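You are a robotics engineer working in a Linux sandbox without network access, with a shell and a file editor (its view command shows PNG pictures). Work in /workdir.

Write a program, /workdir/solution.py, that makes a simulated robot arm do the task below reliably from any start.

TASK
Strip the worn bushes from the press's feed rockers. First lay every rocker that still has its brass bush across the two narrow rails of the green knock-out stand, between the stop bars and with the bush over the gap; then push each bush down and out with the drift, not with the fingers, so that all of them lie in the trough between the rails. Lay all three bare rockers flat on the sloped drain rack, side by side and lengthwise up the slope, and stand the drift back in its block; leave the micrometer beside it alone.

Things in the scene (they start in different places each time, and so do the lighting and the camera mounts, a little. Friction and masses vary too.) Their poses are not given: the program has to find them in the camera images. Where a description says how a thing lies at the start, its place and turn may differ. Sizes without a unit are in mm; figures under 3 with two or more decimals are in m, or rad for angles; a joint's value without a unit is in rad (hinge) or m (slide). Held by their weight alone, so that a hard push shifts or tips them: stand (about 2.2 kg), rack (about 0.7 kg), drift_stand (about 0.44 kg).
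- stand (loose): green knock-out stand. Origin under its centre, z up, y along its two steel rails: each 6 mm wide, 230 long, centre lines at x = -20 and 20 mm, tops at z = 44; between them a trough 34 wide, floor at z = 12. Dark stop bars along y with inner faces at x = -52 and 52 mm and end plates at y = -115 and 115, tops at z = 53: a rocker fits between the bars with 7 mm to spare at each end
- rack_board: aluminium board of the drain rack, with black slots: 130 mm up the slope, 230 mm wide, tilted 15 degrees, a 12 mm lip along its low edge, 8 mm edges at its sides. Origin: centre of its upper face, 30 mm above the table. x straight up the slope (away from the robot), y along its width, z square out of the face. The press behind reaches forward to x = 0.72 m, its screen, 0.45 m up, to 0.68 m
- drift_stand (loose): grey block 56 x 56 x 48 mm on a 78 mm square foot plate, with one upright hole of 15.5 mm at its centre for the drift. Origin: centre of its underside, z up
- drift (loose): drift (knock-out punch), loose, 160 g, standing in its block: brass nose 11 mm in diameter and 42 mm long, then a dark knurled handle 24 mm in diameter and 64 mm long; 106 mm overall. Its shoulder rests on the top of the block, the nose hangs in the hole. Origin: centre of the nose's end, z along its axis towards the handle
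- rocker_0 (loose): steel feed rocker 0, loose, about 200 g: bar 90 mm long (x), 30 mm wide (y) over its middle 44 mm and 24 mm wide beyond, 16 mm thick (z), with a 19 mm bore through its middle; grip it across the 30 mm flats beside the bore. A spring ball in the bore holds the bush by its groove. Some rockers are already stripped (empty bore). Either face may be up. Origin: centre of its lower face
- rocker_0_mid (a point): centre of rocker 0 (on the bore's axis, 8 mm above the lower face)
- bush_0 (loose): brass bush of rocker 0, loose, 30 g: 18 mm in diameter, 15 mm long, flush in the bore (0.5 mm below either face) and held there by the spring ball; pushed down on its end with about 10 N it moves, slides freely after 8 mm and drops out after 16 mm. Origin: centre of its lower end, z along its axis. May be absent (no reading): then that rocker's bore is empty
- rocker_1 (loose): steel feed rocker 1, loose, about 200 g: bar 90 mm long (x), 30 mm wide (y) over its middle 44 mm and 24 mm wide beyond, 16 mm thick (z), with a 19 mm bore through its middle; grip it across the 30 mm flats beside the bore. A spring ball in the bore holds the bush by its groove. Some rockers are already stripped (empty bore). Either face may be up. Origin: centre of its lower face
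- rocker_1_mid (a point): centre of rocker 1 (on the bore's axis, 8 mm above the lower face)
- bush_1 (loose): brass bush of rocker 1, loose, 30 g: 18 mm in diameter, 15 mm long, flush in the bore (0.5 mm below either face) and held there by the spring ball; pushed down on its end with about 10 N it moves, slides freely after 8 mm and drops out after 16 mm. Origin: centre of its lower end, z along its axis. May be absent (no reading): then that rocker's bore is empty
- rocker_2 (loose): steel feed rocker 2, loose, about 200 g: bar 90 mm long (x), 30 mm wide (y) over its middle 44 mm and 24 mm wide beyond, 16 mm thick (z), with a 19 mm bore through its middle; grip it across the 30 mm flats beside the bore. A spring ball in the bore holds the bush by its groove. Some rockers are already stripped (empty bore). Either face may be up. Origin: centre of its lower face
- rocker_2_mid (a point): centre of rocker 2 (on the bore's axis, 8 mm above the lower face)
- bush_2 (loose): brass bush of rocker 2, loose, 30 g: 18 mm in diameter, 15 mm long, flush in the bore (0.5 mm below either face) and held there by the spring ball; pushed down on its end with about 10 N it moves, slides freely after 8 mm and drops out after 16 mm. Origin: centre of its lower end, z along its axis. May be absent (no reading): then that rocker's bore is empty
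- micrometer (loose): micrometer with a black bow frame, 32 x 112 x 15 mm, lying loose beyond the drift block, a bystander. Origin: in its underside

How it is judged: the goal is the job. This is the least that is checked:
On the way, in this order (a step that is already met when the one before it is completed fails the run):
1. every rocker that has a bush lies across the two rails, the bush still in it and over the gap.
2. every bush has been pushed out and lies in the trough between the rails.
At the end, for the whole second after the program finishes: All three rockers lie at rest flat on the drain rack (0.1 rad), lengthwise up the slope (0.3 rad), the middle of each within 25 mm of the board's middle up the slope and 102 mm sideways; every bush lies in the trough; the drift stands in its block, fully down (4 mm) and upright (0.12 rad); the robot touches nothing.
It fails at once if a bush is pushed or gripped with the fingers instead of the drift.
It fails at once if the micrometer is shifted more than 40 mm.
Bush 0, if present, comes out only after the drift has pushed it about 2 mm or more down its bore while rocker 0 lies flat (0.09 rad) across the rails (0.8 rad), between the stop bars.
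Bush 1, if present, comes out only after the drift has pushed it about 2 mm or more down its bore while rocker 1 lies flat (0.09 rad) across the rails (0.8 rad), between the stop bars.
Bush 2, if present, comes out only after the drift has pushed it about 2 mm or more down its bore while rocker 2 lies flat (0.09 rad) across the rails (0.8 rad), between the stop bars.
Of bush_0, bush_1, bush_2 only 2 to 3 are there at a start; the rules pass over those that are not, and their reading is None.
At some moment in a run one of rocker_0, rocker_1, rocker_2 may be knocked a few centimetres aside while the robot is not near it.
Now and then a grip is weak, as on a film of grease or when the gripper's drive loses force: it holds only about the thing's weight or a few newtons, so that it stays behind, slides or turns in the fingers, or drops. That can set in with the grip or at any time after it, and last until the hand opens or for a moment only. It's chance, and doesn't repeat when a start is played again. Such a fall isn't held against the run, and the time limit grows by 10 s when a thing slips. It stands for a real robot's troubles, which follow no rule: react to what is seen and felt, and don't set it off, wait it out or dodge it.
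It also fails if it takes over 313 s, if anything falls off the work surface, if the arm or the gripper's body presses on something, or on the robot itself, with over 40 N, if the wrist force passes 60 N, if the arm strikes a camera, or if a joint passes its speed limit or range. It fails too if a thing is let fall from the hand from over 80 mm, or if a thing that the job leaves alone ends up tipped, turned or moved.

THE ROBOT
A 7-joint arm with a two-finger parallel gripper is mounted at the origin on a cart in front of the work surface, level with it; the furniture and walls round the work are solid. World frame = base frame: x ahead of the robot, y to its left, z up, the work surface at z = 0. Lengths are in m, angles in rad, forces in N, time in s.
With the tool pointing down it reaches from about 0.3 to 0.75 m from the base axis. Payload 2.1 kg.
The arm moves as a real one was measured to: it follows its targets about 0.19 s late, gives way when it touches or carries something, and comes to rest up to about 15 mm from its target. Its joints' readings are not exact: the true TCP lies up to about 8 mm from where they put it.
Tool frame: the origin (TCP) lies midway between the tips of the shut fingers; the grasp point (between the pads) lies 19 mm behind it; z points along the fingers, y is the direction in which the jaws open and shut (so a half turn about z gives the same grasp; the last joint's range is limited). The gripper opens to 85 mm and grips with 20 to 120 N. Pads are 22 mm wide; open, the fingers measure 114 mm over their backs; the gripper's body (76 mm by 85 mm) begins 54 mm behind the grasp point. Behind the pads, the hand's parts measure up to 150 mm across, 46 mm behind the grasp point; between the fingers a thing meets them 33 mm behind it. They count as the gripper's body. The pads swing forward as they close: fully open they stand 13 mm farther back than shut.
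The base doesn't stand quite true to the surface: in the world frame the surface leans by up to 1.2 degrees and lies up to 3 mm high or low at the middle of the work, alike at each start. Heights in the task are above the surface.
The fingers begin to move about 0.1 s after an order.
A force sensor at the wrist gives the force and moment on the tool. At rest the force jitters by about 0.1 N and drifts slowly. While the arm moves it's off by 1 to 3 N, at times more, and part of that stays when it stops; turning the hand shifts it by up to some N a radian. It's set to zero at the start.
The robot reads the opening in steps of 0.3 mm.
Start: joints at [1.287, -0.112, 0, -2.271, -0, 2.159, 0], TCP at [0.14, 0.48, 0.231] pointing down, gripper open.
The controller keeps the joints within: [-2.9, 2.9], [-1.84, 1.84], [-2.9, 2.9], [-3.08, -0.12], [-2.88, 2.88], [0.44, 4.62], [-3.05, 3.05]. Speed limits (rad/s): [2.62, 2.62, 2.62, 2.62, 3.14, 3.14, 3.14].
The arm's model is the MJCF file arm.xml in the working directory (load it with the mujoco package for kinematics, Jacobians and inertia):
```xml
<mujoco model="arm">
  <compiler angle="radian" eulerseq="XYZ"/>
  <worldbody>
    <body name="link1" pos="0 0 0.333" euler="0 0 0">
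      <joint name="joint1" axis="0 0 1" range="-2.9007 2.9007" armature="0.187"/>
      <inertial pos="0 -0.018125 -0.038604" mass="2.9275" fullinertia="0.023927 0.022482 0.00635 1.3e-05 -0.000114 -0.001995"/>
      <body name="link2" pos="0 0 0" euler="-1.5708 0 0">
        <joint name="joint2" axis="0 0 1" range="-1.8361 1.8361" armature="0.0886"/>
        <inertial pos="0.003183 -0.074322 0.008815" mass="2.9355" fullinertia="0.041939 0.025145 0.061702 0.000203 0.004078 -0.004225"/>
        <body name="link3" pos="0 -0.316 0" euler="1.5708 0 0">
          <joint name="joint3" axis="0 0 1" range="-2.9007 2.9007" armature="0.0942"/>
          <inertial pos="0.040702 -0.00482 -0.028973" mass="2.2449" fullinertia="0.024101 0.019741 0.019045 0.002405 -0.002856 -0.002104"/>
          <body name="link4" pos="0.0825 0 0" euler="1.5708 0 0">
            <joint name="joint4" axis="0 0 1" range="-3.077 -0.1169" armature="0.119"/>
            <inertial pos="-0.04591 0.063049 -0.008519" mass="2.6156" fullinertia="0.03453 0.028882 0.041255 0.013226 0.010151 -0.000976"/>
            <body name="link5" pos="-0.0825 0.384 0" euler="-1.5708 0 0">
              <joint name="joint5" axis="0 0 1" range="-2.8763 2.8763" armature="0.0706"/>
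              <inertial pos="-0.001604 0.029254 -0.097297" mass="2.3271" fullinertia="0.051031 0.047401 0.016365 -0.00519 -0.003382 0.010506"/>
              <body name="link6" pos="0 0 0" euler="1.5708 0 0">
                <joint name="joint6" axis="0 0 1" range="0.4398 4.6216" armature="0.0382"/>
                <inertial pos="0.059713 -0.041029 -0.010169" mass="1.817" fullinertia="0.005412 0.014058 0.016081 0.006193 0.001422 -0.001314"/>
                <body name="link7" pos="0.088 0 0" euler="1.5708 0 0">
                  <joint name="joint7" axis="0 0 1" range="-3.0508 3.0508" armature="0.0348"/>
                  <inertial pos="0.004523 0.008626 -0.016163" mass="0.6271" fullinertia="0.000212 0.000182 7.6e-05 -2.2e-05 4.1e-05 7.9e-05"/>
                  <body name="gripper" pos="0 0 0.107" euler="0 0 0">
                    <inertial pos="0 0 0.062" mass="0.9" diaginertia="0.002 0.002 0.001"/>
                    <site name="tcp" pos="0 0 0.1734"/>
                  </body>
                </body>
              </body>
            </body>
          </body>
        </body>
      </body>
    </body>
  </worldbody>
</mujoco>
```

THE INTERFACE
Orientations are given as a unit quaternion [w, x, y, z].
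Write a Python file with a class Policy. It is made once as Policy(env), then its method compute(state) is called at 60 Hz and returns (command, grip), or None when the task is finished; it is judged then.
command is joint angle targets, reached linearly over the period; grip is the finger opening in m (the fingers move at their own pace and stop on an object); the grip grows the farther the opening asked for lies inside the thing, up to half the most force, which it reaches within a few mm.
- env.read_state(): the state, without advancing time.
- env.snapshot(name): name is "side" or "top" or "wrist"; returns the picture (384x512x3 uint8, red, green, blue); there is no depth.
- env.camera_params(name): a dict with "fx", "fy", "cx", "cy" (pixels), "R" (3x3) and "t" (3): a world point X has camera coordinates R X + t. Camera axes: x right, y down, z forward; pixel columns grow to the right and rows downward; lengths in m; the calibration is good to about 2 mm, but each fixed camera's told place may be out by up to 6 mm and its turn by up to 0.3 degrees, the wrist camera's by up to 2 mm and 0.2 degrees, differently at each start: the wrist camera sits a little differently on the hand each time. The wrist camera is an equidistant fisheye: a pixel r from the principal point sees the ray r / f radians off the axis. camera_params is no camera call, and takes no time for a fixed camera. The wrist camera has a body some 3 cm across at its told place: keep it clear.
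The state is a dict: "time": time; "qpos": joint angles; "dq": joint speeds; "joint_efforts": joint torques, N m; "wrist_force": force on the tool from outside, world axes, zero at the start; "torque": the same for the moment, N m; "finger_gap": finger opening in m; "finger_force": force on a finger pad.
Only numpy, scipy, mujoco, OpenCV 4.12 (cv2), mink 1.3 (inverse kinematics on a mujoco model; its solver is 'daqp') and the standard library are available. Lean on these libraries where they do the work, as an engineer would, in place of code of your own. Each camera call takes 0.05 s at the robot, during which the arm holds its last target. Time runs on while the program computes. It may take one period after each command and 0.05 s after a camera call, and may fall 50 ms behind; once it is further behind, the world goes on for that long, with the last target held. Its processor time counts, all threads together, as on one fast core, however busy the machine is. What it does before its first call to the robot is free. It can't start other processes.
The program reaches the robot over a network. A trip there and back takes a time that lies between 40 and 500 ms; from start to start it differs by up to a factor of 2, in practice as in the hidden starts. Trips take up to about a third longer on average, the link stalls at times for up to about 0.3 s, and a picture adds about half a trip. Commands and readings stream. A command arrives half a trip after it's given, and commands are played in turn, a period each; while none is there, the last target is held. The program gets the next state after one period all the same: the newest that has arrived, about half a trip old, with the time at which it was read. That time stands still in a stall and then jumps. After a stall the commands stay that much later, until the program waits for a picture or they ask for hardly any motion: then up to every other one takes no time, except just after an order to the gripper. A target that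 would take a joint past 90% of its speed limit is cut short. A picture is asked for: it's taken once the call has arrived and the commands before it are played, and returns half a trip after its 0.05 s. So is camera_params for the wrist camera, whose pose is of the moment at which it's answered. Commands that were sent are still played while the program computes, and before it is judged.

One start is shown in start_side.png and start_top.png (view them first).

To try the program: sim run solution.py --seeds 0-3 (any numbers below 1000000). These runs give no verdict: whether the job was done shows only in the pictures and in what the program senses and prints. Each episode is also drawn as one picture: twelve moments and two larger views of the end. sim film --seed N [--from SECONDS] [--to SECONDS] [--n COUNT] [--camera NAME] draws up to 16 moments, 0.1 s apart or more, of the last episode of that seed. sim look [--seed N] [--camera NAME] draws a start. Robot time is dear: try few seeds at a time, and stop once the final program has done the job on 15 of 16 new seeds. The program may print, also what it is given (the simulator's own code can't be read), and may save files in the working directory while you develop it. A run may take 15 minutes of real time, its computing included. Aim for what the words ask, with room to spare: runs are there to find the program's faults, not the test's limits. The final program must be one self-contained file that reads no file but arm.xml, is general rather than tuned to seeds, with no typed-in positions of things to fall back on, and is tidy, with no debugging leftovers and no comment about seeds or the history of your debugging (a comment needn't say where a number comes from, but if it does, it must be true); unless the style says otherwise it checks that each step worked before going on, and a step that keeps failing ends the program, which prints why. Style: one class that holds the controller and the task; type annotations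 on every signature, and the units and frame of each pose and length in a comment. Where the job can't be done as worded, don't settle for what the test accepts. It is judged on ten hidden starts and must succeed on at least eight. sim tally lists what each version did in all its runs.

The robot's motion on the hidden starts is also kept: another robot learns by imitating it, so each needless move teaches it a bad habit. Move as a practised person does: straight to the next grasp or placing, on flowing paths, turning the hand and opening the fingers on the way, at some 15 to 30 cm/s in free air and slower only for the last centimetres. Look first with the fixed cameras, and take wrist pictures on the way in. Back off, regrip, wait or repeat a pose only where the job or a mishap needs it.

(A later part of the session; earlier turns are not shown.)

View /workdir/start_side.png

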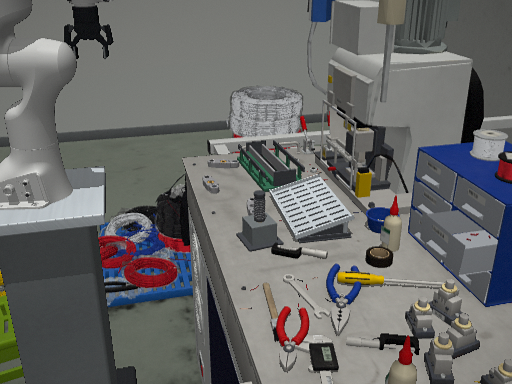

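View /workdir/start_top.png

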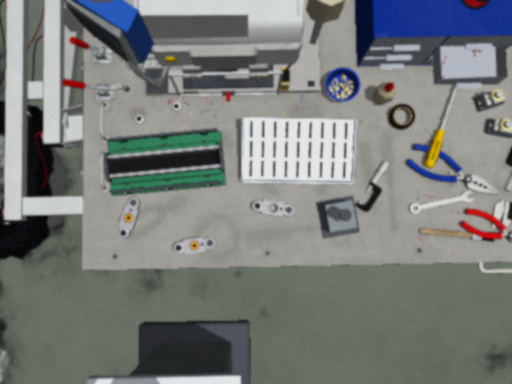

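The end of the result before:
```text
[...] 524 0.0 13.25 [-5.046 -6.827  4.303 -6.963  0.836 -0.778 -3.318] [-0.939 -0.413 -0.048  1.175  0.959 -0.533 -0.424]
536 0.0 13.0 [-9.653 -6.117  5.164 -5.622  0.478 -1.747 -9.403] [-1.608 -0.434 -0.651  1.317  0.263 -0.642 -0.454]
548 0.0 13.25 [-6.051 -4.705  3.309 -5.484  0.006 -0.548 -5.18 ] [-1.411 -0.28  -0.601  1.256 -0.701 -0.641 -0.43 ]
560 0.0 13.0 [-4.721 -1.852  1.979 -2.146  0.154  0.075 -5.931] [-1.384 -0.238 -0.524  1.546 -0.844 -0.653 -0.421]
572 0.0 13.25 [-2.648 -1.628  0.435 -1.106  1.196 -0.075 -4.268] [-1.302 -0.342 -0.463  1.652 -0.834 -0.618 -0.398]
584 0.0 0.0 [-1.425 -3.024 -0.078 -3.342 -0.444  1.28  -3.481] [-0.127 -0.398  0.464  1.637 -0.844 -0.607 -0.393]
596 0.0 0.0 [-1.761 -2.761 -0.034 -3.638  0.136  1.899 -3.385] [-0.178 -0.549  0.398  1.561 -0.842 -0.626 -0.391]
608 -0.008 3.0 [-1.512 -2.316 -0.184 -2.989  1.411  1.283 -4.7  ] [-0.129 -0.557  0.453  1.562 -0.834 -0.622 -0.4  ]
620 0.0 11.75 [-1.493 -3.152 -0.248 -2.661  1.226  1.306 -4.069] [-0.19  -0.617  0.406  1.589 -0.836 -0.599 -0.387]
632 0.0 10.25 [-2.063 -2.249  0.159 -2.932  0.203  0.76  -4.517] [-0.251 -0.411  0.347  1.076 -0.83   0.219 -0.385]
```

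```bash
cd /workdir; cat >> dev/v.py <<'E'
from scipy.spatial.transform import Rotation as Rot
def pose(p,yaw=0,pitch=0):
    T=np.eye(4); T[:3,:3]=Rot.from_euler('ZY',[yaw,-pitch]).as_matrix(); T[:3,3]=p; return T
def plane(img,p,T,z,hx,hy,res,fish=True,grid=0.01):
    xs=np.arange(hx,-hx-1e-9,-res); ys=np.arange(hy,-hy-1e-9,-res)
    X,Y=np.meshgrid(xs,ys,indexing='ij')
    P=(np.stack([X,Y,np.full_like(X,z)],-1)@T[:3,:3].T+T[:3,3])@p['R'].T+p['t']
    if fish:
        r=np.hypot(P[...,0],P[...,1]); k=np.arctan2(r,P[...,2])/np.maximum(r,1e-9)
    else: k=1/P[...,2]
    o=cv2.remap(img,(P[...,0]*k*p['fx']+p['cx']).astype('f4'),(P[...,1]*k*p['fy']+p['cy']).astype('f4'),cv2.INTER_CUBIC)
    return o
E
python -c "
import sys; sys.path.insert(0,'dev')
from v import *
l,p,t=pickle.load(open('data/probe1.pkl','rb'))
P={x['n']:x for x in p}
a=plane(P['rack']['im'],P['rack']['p'],pose([.6,-.015,.03],0,.2618),0,.09,.15,.0002)
b=plane(P['standb']['im'],P['standb']['p'],pose([.592,-.29,0],0.022),0.012,.08,.15,.0002)
cv2.imwrite('m.png',np.vstack([a,b])[...,::-1])
cv2.imwrite('m2.png',cv2.resize(cv2.imread('pics/look_1.png')[130:270,190:370],None,fx=7,fy=7,interpolation=cv2.INTER_CUBIC))
"
```

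View /workdir/m.png

View /workdir/m2.png

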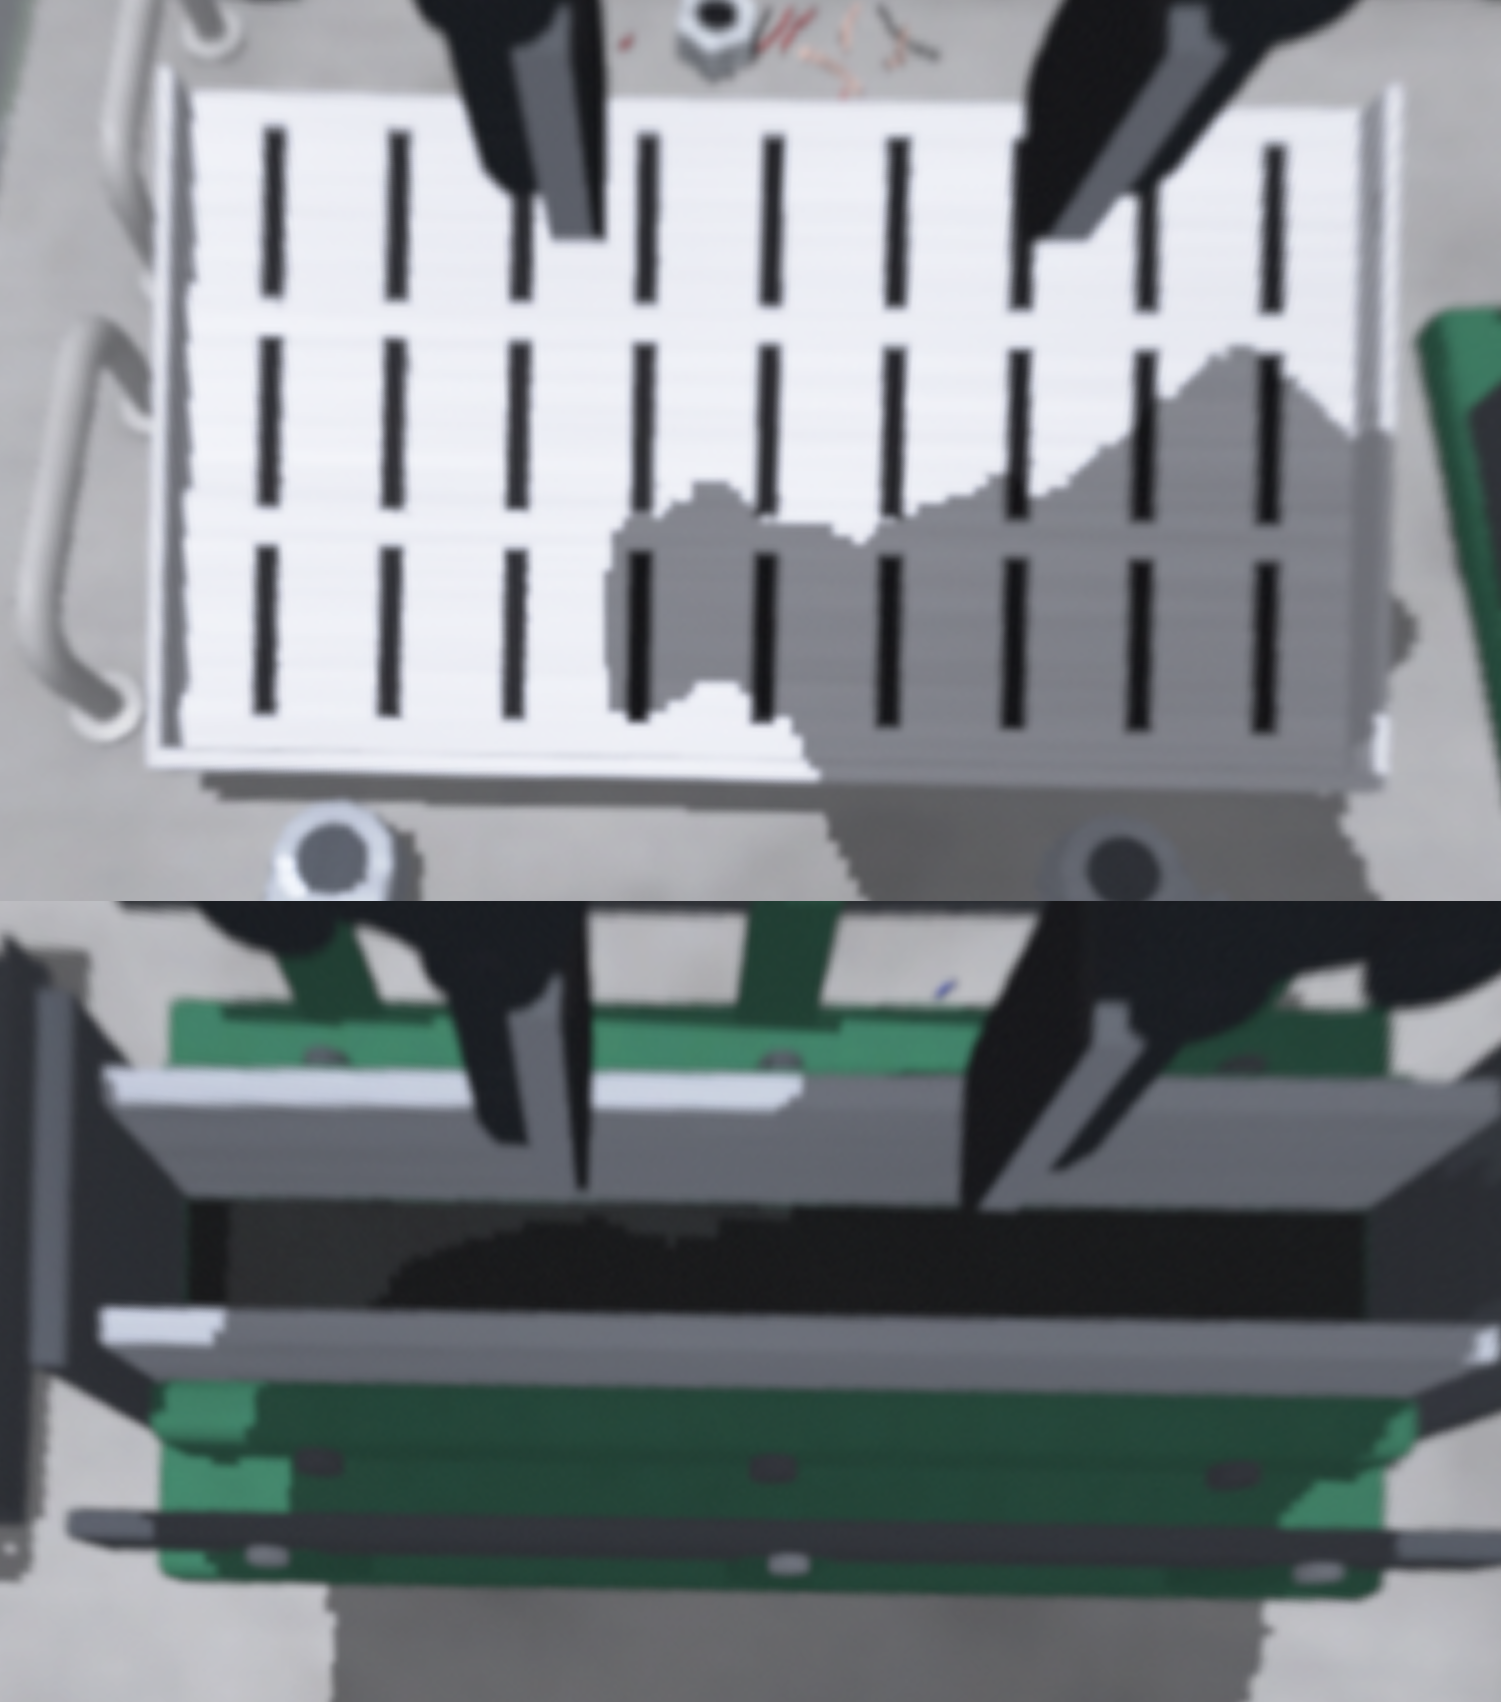

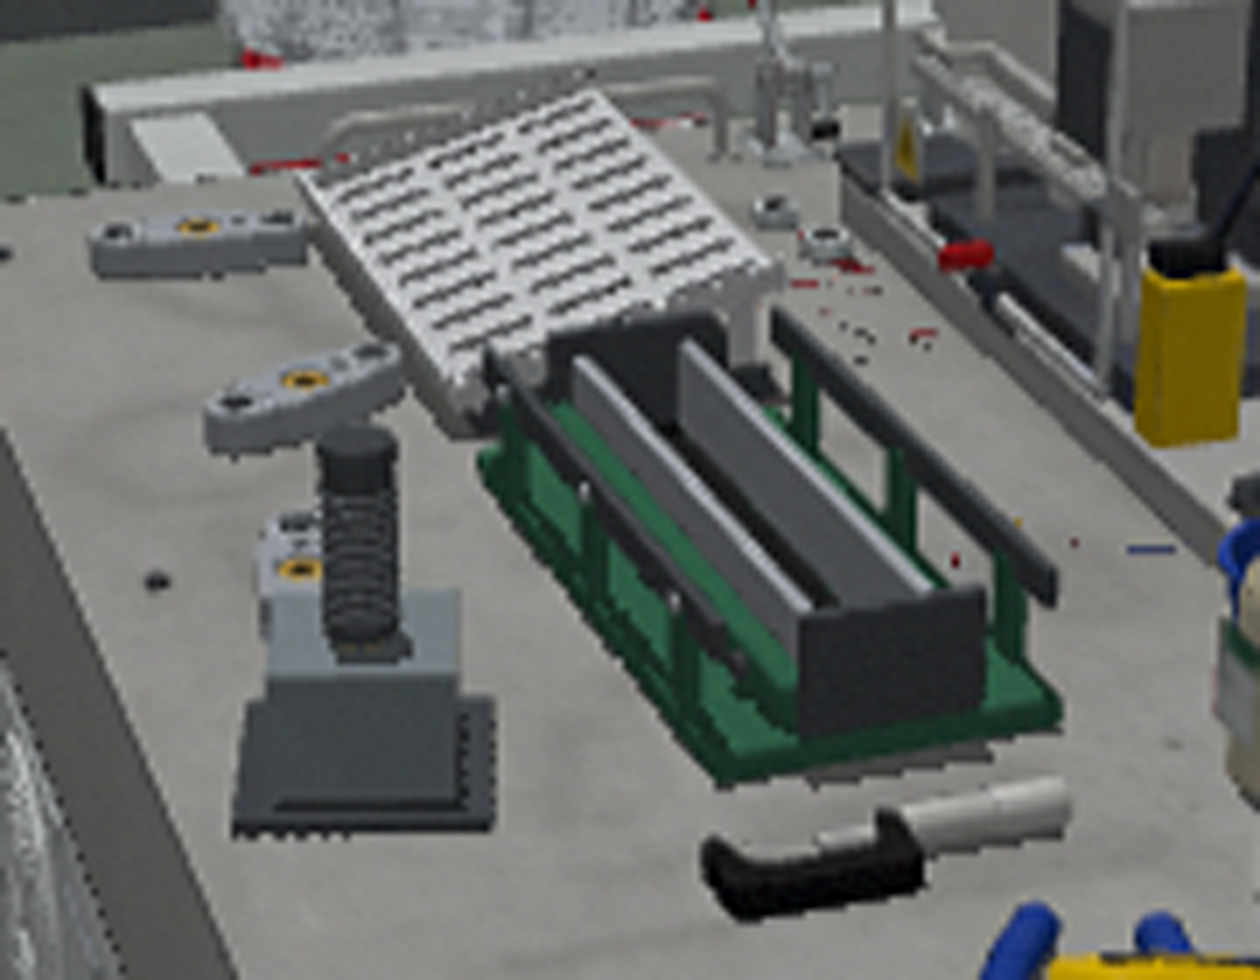

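```bash
cd /workdir; cat > dev/vis.py <<'E'
from __future__ import annotations
import itertools
from types import SimpleNamespace
import cv2, numpy as np
from scipy.optimize import least_squares
from scipy.spatial.transform import Rotation
cv2.setNumThreads(1)
GREY,GREEN,BRASS,ANY=0,1,2,3
MM=1e-3
class V:
    def __init__(s):
        s.RP=dict(py=24.5,px=41,l=33.3,w=4.5); s.SP=dict(foot=20,bx=60,by=120,bz=10); s.BP=dict(h=6,r=12,top=111); s.RK=dict(d=33,a=6,b=7,c=18,z=8)
    @staticmethod
    def pose(position=(0,0,0),yaw=0.,pitch=0.,roll=0.):
        T=np.eye(4); T[:3,:3]=Rotation.from_euler('ZYX',[yaw,pitch,roll]).as_matrix(); T[:3,3]=position; return T
    @staticmethod
    def apply(T,p): return np.asarray(p)@T[:3,:3].T+T[:3,3]
    @staticmethod
    def line(a,b,count,cue,weight=1.):
        a,b=np.array(a)*MM,np.array(b)*MM
        rows=np.empty((count,8)); rows[:,:3]=a+np.outer((np.arange(count)+.5)/count,b-a)
        rows[:,3:]=*((b-a)/np.linalg.norm(b-a)),cue,weight
        return rows
    @staticmethod
    def ring(centre,radius,count,cue,weight=1.):
        a=np.arange(count)*2*np.pi/count
        rows=np.zeros((count,8)); rows[:,0],rows[:,1]=np.cos(a),np.sin(a)
        rows[:,3],rows[:,4]=-np.sign(radius)*rows[:,1],np.sign(radius)*rows[:,0]
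        rows[:,:3]=(rows[:,:3]*abs(radius)+centre)*MM; rows[:,6:]=cue,weight
        return rows
    @staticmethod
    def facing(rows,eye):
        """whether the eye is on the right of each edge"""
        d=eye-rows[:,:3]; return d[:,0]*rows[:,4]-d[:,1]*rows[:,3]>0
    def square(s,half,z,count,cue,weight=1.):
        c=[(half,half,z),(-half,half,z),(-half,-half,z),(half,-half,z)]
        return np.vstack([s.line(c[i-1],c[i],count,cue,weight) for i in range(4)])
    def rocker(s,eye,bush=True):
        k=s.RK; z=k['z']
        marks=[s.ring((-k['d'],0,z),-k['a'],16,GREY),s.ring((k['d'],0,z),-k['b'],16,GREY),s.ring((k['c'],0,z),-3,6,GREY,.5)]
        marks+=[s.ring((0,0,z),9,16,BRASS),s.ring((0,0,z),-4,8,GREY,.5)] if bush else [s.ring((0,0,z),9.5,16,ANY,.6)]
        o=np.vstack([s.line((-20,-15,8),(20,-15,8),6,ANY,.3),s.line((20,15,8),(-20,15,8),6,ANY,.3)])
        o[s.facing(o,eye),2]=-8*MM
        return np.vstack(marks+[o])
    def rack(s,eye):
        k=s.RP; rows=[]
        for x,y in itertools.product(np.arange(-1,2)*k['px'],np.arange(-4,5)*k['py']):
            l,w=k['l']/2,k['w']/2
            rows+=[s.line((x-l,y+w,0),(x+l,y+w,0),2,GREY),s.line((x+l,y-w,0),(x-l,y-w,0),2,GREY),s.line((x+l,y+w,0),(x+l,y-w,0),1,GREY),s.line((x-l,y-w,0),(x-l,y+w,0),1,GREY)]
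        return np.vstack(rows)
    def stand(s,eye):
        k=s.SP; bx,by,bz=k['bx'],k['by'],k['bz']
        return np.vstack([s.line((-17,-110,44),(-17,110,44),20,GREY),s.line((17,110,12),(17,-110,12),20,GREY),
          s.line((23,105,44),(23,-105,44),20,GREEN),s.line((-23,-110,k['foot']),(-23,110,k['foot']),20,GREEN),
          s.line((-52,95,53),(-52,-95,53),16,GREEN), s.line((-bx,110,0),(-bx,-110,0),16,GREEN,.5),
          s.line((-36,by,bz),(-bx+4,by,bz),5,GREEN),s.line((-bx+4,-by,bz),(-36,-by,bz),5,GREEN),
          s.line((bx-4,by,bz),(44,by,bz),3,GREEN),s.line((44,-by,bz),(bx-4,-by,bz),3,GREEN),
          s.line((23,115,44),(17,115,44),2,GREY,2),s.line((-17,115,44),(-23,115,44),2,GREY,2),
          s.line((17,-115,44),(23,-115,44),2,GREY,2),s.line((-23,-115,44),(-17,-115,44),2,GREY,2),
          s.line((17,115,42),(17,115,14),4,GREY),s.line((17,-115,14),(17,-115,42),4,GREY)])
    def block(s,eye,drift=True):
        k=s.BP
        foot=s.square(39,k['h'],10,GREY); foot[s.facing(foot,eye),2]=0; foot[:,3:6]*=-1
        top=s.square(28,48,8,ANY,.6)
        cross=eye+(foot[:,:3]-eye)*((eye[2]-.048)/(eye[2]-foot[:,2]))[:,None]
        rows=[foot[abs(cross[:,:2]).max(1)>.029],top]
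        if drift:
            head=s.ring((0,0,k['top']),-k['r'],28,GREY); rows.append(head[s.facing(head,eye)])
        return np.vstack(rows)
    def view(s,image,p,fisheye):
        rgb=image.astype(np.float32); r,g,b=cv2.split(rgb)
        planes=np.dstack([(r+g+b)/3,2*(g-r)/(g+r+30),2*(r-b)/(r+b+30)])
        return SimpleNamespace(image=image,planes=planes,R=p['R'],t=p['t'],eye=-p['R'].T@p['t'],focal=np.array([p['fx'],p['fy']]),centre=np.array([p['cx'],p['cy']]),fisheye=fisheye,clear=np.ones(image.shape[:2],np.uint8))
    @staticmethod
    def project(view,points):
        c=points@view.R.T+view.t
        if view.fisheye:
            r=np.hypot(c[...,0],c[...,1])+1e-9; k=np.arctan2(r,c[...,2])/r
        else: k=1/c[...,2]
        return c[...,:2]*k[...,None]*view.focal+view.centre
    @staticmethod
    def sample(image,pixels,border=cv2.BORDER_REPLICATE):
        return cv2.remap(image,pixels.astype(np.float32),None,cv2.INTER_LINEAR,borderMode=border)
    def cover(s,view,T,low,high):
        g=np.array(list(itertools.product(*np.linspace(low,high,3).T)))*MM
        cv2.fillConvexPoly(view.clear,cv2.convexHull(s.project(view,s.apply(T,g)).round().astype(np.int32)),0)
    def cover_hand(s,view,H,gap):
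        h=gap/2/MM
        for d in (-1,1):
            s.cover(view,H,(-12,d*(h-1),0),(12,d*(h+14),45)); s.cover(view,H,(-17,d*(h+1),36),(17,d*(h+22),60)); s.cover(view,H,(-20,d*(h+16),48),(20,d*75,85))
        s.cover(view,H,(-30,-45,58),(0,45,80))
    def search(s,view,shape,guess,reach,turns,count=1):
        eye=s.apply(np.linalg.inv(guess),view.eye)
        step=max(1.0*MM,np.linalg.norm(eye)/view.focal[0])
        level=np.median(shape(eye)[:,2]); templates=[]
        for turn in turns:
            Z=s.pose(yaw=turn); rows=shape(eye@Z[:3,:3])
            ends=s.apply(Z,np.stack([rows[:,:3],rows[:,:3]+MM*rows[:,3:6]]))
            flat=(eye+(ends-eye)*((eye[2]-level)/(eye[2]-ends[...,2:])))[...,:2]
            d=flat[1]-flat[0]; bins=np.round(np.arctan2(d[:,0],-d[:,1])/(np.pi/8)).astype(int)%16
            templates.append((np.round(flat[0]/step).astype(int),bins,rows[:,6].astype(int),rows[:,7]/rows[:,7].sum()))
        pad=np.max([abs(t[0]).max(0) for t in templates],0); n=np.ceil(np.broadcast_to(reach,2)/step).astype(int)
        x,y=np.meshgrid(*[np.arange(-k,k+1)*step for k in n+pad])
        px=s.project(view,s.apply(guess,np.dstack([x,y,np.full_like(x,level)])))
        flat=cv2.GaussianBlur(s.sample(view.planes,px),(0,0),0.7); clear=s.sample(view.clear,px,cv2.BORDER_CONSTANT)
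        polar=[]
        for c in range(3):
            gx,gy=(cv2.Sobel(flat[...,c],cv2.CV_32F,*o,scale=1/8) for o in ((1,0),(0,1)))
            size,angle=cv2.cartToPolar(gx,gy)
            if c==GREY: size/=flat[...,c]+25
            polar.append((clear*size/(size+0.03),angle))
        maps={}
        w,h=2*n+1; best=np.full((h,w),-1,np.float32); which=np.zeros((h,w),int)
        for i,(at,bins,cues,weights) in enumerate(templates):
            total=np.zeros((h,w),np.float32)
            for (u,v),b,c,k in zip((at+pad).tolist(),bins.tolist(),cues.tolist(),weights.tolist()):
                if (b,c) not in maps:
                    size,angle=polar[c%ANY]; cos=np.cos(angle-np.float32(b*np.pi/8))
                    maps[b,c]=size*(2*cos*cos-1 if c==ANY else cos*cos*cos)
                cv2.scaleAdd(maps[b,c][v:v+h,u:u+w],k,total,total)
            which[total>best]=i; best=np.maximum(best,total)
        out=[]
        for _ in range(count):
            _,val,_,(u,v)=cv2.minMaxLoc(best)
            out.append((guess@s.pose(((u-n[0])*step,(v-n[1])*step,0),turns[which[v,u]]),val)); cv2.circle(best,(u,v),int(.012/step),-1,-1)
        return out
    def fit(s,view,shape,start,sigma,spans=(5,3,2,2)):
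        T=start.copy(); total=np.zeros(6); sigma=np.array(sigma)
        rows=shape(s.apply(np.linalg.inv(T),view.eye)); cue=rows[:,6].astype(int); i=np.arange(len(rows))
        for span in spans:
            P=s.apply(T,rows[:,:3]); px=s.project(view,P)
            jac=(s.project(view,P[:,None]+1e-4*T[:3,:3].T)-px[:,None])/1e-4
            along=np.einsum('nk,nkj->nj',rows[:,3:6],jac); along/=np.linalg.norm(along,axis=1,keepdims=True); left=along[:,::-1]*(1,-1)
            o=np.arange(-span-1,span+1.1,.5)
            line=px[:,None]+o[:,None]*left[:,None]
            prof=sum(s.sample(view.planes,line+k*along[:,None])[i,:,cue%ANY] for k in (-.7,.7))/2
            prof/=np.where(cue%ANY==GREY,prof.mean(1)+25,1)[:,None]
            slope=prof[:,2:]-prof[:,:-2]; slope[cue==ANY]=abs(slope[cue==ANY]); o=o[1:-1]
            a,b,c=slope[:,:-2],slope[:,1:-1],slope[:,2:]
            merit=((b>=a)&(b>c)&(b>.015))*b/(abs(b)+.05)*np.exp(-.5*(o[1:-1]/(.7*span))**2)
            j=merit.argmax(1); a,b,c=a[i,j],b[i,j],c[i,j]
            found=merit[i,j]>0
            off=o[1:-1][j]+.25*(a-c)/np.minimum(a-2*b+c,-1e-6)*found
            seen=rows[:,7]*(s.sample(view.clear,px[:,None],cv2.BORDER_CONSTANT)[:,0]>0)
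            w=seen*found*b/(abs(b)+.03)
            g=np.einsum('nkj,nj->nk',jac,left); A=np.hstack([g,np.cross(rows[:,:3],g)])*sigma
            x=np.zeros(6); scale=.3*span
            for _ in range(4):
                k=w/(1+((A@x-off)/scale)**2)**2 if _ else w
                x=np.linalg.solve(A.T*k@A+np.eye(6),A.T*k@off-total)
            total+=x; D=np.eye(4); D[:3,:3]=Rotation.from_rotvec(x[3:]*sigma[3:]).as_matrix(); D[:3,3]=x[:3]*sigma[:3]; T=T@D
        res=A@x-off
        s.last=(rows,res,w,T,seen)
        return T,(w*np.exp(-.5*(res/.7)**2)).sum()/max(seen.sum(),.5*rows[:,7].sum())
    def draw(s,view,shape,T,img,k):
        rows=shape(s.apply(np.linalg.inv(T),view.eye))
        for (u,v),r in zip(s.project(view,s.apply(T,rows[:,:3])),rows):
            cv2.circle(img,(int((u+.5)*k),int((v+.5)*k)),1,[(255,0,0),(255,0,255),(0,0,255),(0,200,255)][int(r[6])],-1)
def show(T):
    return f'{np.round(T[:3,3]*1000,1)} {np.round(Rotation.from_matrix(T[:3,:3]).as_euler("ZYX",degrees=True),1)}'
E
cat > dev/t1.py <<'E'
import sys,pickle,glob,time; sys.path.insert(0,'dev')
from vis import *
np.set_printoptions(suppress=True)
s=V()
def top(img,p):
    v=s.view(img,p,False); out={}
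    c=lambda z,pi=0: s.pose((.53,-.15,z),0,pi); reach=(.2,.36); sig=(.01,.01,1e-4,1e-3,1e-3,.1)
    t0=time.time(); rk=s.rack(0); st=s.stand(0)
    out['stand']=[(*s.fit(v,lambda e:st,T,sig,(2,2)),k) for T,k in s.search(v,lambda e:st,c(0),reach,np.arange(-.3,.31,.03),2)]
    fl=rk.copy(); fl[:,:3]=s.apply(s.pose(pitch=-.2618),rk[:,:3]); fl[:,3:6]=s.apply(s.pose(pitch=-.2618),rk[:,3:6])
    out['rack']=[(*s.fit(v,lambda e:fl,T,sig,(2,2)),k) for T,k in s.search(v,lambda e:fl,c(.03),reach,np.arange(-.3,.31,.03),2)]
    t1=time.time()
    out['block']=[(*s.fit(v,s.block,T,sig,(4,3,2,2)),k) for T,k in s.search(v,lambda e:s.block(e,False)[lambda:0] if 0 else s.block(e,False)[:40],c(0),reach,np.arange(0,1.57,.08),3)]
    t2=time.time()
    out['rb']=[(*s.fit(v,s.rocker,T,sig,(2,2)),k) for T,k in s.search(v,s.rocker,c(.008),reach,np.arange(0,3.14,.08),4)]
    bare=lambda e:s.rocker(e,False)
    out['r0']=[(*s.fit(v,bare,T,sig,(2,2)),k) for T,k in s.search(v,bare,c(.008),reach,np.arange(0,3.14,.08),5)]
    print('times',t1-t0,t2-t1,time.time()-t2)
    for n in out:
        for T,a,b in out[n]: print(n,show(T),round(a,2),round(b,2))
    return out
l,p,t=pickle.load(open('data/probe1.pkl','rb'))
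o=top(*t)
import mujoco
m=mujoco.MjModel.from_xml_path('arm.xml'); d=mujoco.MjData(m)
def hand(q):
    d.qpos[:]=q; mujoco.mj_kinematics(m,d); H=np.eye(4); H[:3,:3]=d.site_xmat[0].reshape(3,3)@np.diag([1,-1,-1]); H[:3,3]=d.site_xpos[0]; return H
ims=[]; st=s.stand(0); rk=s.rack(0)
for x in p[:10]:
    v=s.view(x['im'],x['p'],True); s.cover_hand(v,hand(x['c']['qpos']),x['c']['finger_gap']); img=cv2.resize(x['im'],None,fx=1.5,fy=1.5)
    img[cv2.resize(v.clear,None,fx=1.5,fy=1.5)==0,0]=120
    for n,sh,G in [('stand',lambda e:st,o['stand'][0][0]),('rack',lambda e:rk,o['rack'][0][0]@s.pose(pitch=-.2618)),('block',s.block,o['block'][0][0])]+[(f'r{i}',s.rocker,o['rb'][i][0]@s.pose(yaw=f)) for i in range(3) for f in (0,np.pi)]:
        u=s.project(v,G[:3,3])
        if not(30<u[0]<480 and 20<u[1]<300): continue
        t0=time.time()
        (T,k),=s.search(v,sh,G,.025,np.arange(-2,3)*(.02 if n in('stand','rack') else .05)); t1=time.time(); T,a=s.fit(v,sh,T,(.01,.01,.01,.01,.01,.05))
        print(x['n'],n,show(T),round(k,2),round(a,2),round(t1-t0,3),round(time.time()-t1,3)); s.draw(v,sh,T,img,1.5)
    ims.append(img)
cv2.imwrite('m.png',np.vstack([np.hstack([ims[i] for i in r]) for r in [(1,3),(4,5),(7,8)]])[...,::-1])
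E
OMP_NUM_THREADS=1 python dev/t1.py
```

View /workdir/m.png

```text
times 0.5288138389587402 0.16701269149780273 0.6020870208740234
stand [ 593.1 -288.1   -0. ] [ 1.4 -0.   0. ] 0.62 0.77
stand [ 592.6 -275.3    0. ] [ 1.5 -0.   0. ] 0.47 0.6
rack [599.7 -15.   30. ] [-0.  0.  0.] 0.85 0.74
rack [599.6 -39.5  30. ] [-0.  0.  0.] 0.79 0.7
block [ 438.4 -367.6    0. ] [73.7  0.   0. ] 0.8 0.79
block [ 570.8 -206.4    0. ] [0.4 0.  0. ] 0.47 0.64
block [ 617.3 -205.1    0. ] [1.8 0.  0. ] 0.36 0.6
rb [484.7 -97.4   8. ] [27.2  0.  -0. ] 0.57 0.78
rb [482.6  71.1   8. ] [173.  -0.   0.] 0.55 0.73
rb [ 446.5 -253.     8. ] [77.8 -0.  -0. ] 0.58 0.71
rb [ 719.5 -469.4    8. ] [156.5  -0.   -0. ] 0.31 0.4
r0 [485.2 -97.2   8. ] [27.4  0.  -0. ] 0.57 0.74
r0 [482.4  71.1   8. ] [173.  -0.  -0.] 0.56 0.68
r0 [ 446.8 -253.3    8. ] [78.3 -0.  -0. ] 0.57 0.67
r0 [518.1  64.7   8. ] [169.2  -0.   -0. ] 0.46 0.53
r0 [543.2 -98.7   8. ] [148.6  -0.   -0. ] 0.37 0.43
r0 r0 [ 485.6 -102.9   11.2] [25.2  0.  -0. ] 0.8 0.67 0.015 0.01
r0 r0 [ 487.1 -106.2    6. ] [-154.8   -0.    -0. ] 0.74 0.54 0.016 0.009
r0 r1 [485.4  66.7   8.6] [172.9   0.    0. ] 0.76 0.45 0.016 0.009
r0 r1 [484.9  66.9  10.5] [-7.4 -0.1 -0. ] 0.8 0.68 0.016 0.009
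r0b r0 [ 484.8 -102.8   10.8] [27.2  0.1  0. ] 0.64 0.62 0.018 0.009
r0b r0 [ 486.9 -106.9    6.6] [-153.1   -0.    -0. ] 0.61 0.53 0.018 0.008
r0b r1 [487.4  67.    2.8] [172.2  -0.   -0. ] 0.56 0.58 0.016 0.009
r0b r1 [485.3  67.5   7.4] [-7.1  0.   0. ] 0.56 0.8 0.015 0.009
up rack [600.4 -20.3  35.8] [ -1.  -15.    0.2] 0.09 0.21 0.023 0.01
up r0 [ 485.7 -101.5   12.1] [25.4 -0.  -0. ] 0.74 0.62 0.017 0.006
up r0 [ 486.7 -103.8    7.4] [-154.3    0.    -0. ] 0.67 0.5 0.017 0.009
up r1 [486.5  67.8   5.7] [172.5   0.   -0. ] 0.75 0.52 0.016 0.009
up r1 [485.4  67.4  10.7] [-7.3 -0.1  0. ] 0.8 0.73 0.016 0.009
rack rack [601.5 -18.2  35. ] [ -1.1 -15.    0. ] 0.63 0.89 0.023 0.01
rack r0 [486.1 -98.8  12.2] [25.3  0.  -0. ] 0.8 0.62 0.016 0.009
rack r0 [ 486.3 -100.6    6.8] [-154.8   -0.    -0. ] 0.73 0.46 0.016 0.008
rack r1 [485.5  69.4  12.2] [174.3   0.    0. ] 0.69 0.5 0.018 0.009
rack r1 [485.7  69.6  12.3] [-7.3  0.  -0. ] 0.76 0.73 0.018 0.008
stand stand [ 592.8 -294.6    4.9] [ 0.4  0.  -0. ] 0.69 0.7 0.027 0.009
stand block [ 437.2 -372.5    0.2] [72.3  0.3 -0.1] 0.43 0.67 0.019 0.008
stand r0 [ 491.1 -101.     8.4] [25.2 -0.1 -0. ] 0.81 0.7 0.015 0.008
stand r0 [490.9 -98.4   3.7] [-154.5    0.     0. ] 0.77 0.52 0.015 0.008
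standb stand [ 592.3 -294.3    5. ] [ 0.6  0.1 -0. ] 0.55 0.63 0.028 0.009
standb r0 [ 490.6 -100.9    9. ] [25.2 -0.1  0. ] 0.83 0.68 0.016 0.008
standb r0 [490.5 -98.3   5.1] [-154.6    0.     0.1] 0.77 0.49 0.016 0.008
up stand [ 593.4 -296.1    4.6] [ 0.5 -0.  -0.1] 0.65 0.64 0.024 0.008
up block [ 438.  -372.5    3. ] [72.3  0.5 -0. ] 0.7 0.71 0.017 0.008
up r0 [ 491.8 -101.7    6.7] [25.2 -0.1 -0. ] 0.81 0.67 0.013 0.008
up r0 [ 492.2 -102.2    6.9] [-153.8    0.     0. ] 0.77 0.54 0.014 0.008
up r2 [ 449.  -257.     8.9] [77.7 -0.   0. ] 0.78 0.7 0.014 0.008
up r2 [ 448.7 -256.3    2.3] [-101.8    0.    -0. ] 0.73 0.55 0.014 0.007
drift stand [ 603.4 -293.9   -7.2] [ 1.   0.  -0.1] 0.21 0.29 0.02 0.009
drift block [ 439.1 -375.7    4.1] [72.3  0.7  0.1] 0.67 0.71 0.017 0.009
drift r0 [ 493.7 -103.8    4.3] [25.5 -0.  -0. ] 0.78 0.64 0.013 0.007
drift r0 [ 492.4 -106.5    7.9] [-154.8    0.     0. ] 0.75 0.51 0.012 0.007
drift r2 [ 450.9 -259.5    6.3] [77.8 -0.   0. ] 0.79 0.63 0.014 0.008
drift r2 [ 450.  -259.7    8.6] [-103.3    0.    -0. ] 0.73 0.58 0.015 0.008
driftb stand [ 604.9 -292.8   -7.2] [ 1.1  0.1 -0.1] 0.17 0.26 0.022 0.008
driftb block [ 439.2 -375.4    3.9] [72.4  0.7 -0. ] 0.56 0.65 0.018 0.008
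driftb r2 [ 450.4 -259.7    9. ] [78.3 -0.   0. ] 0.79 0.71 0.015 0.008
driftb r2 [ 450.6 -259.1    7.4] [-103.2    0.    -0. ] 0.75 0.56 0.015 0.008
r2 stand [ 604.  -302.5   -7.3] [0.9 0.  0.1] 0.34 0.45 0.023 0.009
r2 block [ 437.9 -373.1    4.4] [72.5  0.3  0.2] 0.57 0.64 0.018 0.008
r2 r2 [ 448.9 -257.7   10.2] [78.3 -0.1  0. ] 0.78 0.7 0.015 0.008
r2 r2 [ 449.8 -256.8    6.3] [-102.6    0.    -0. ] 0.74 0.51 0.015 0.008
```

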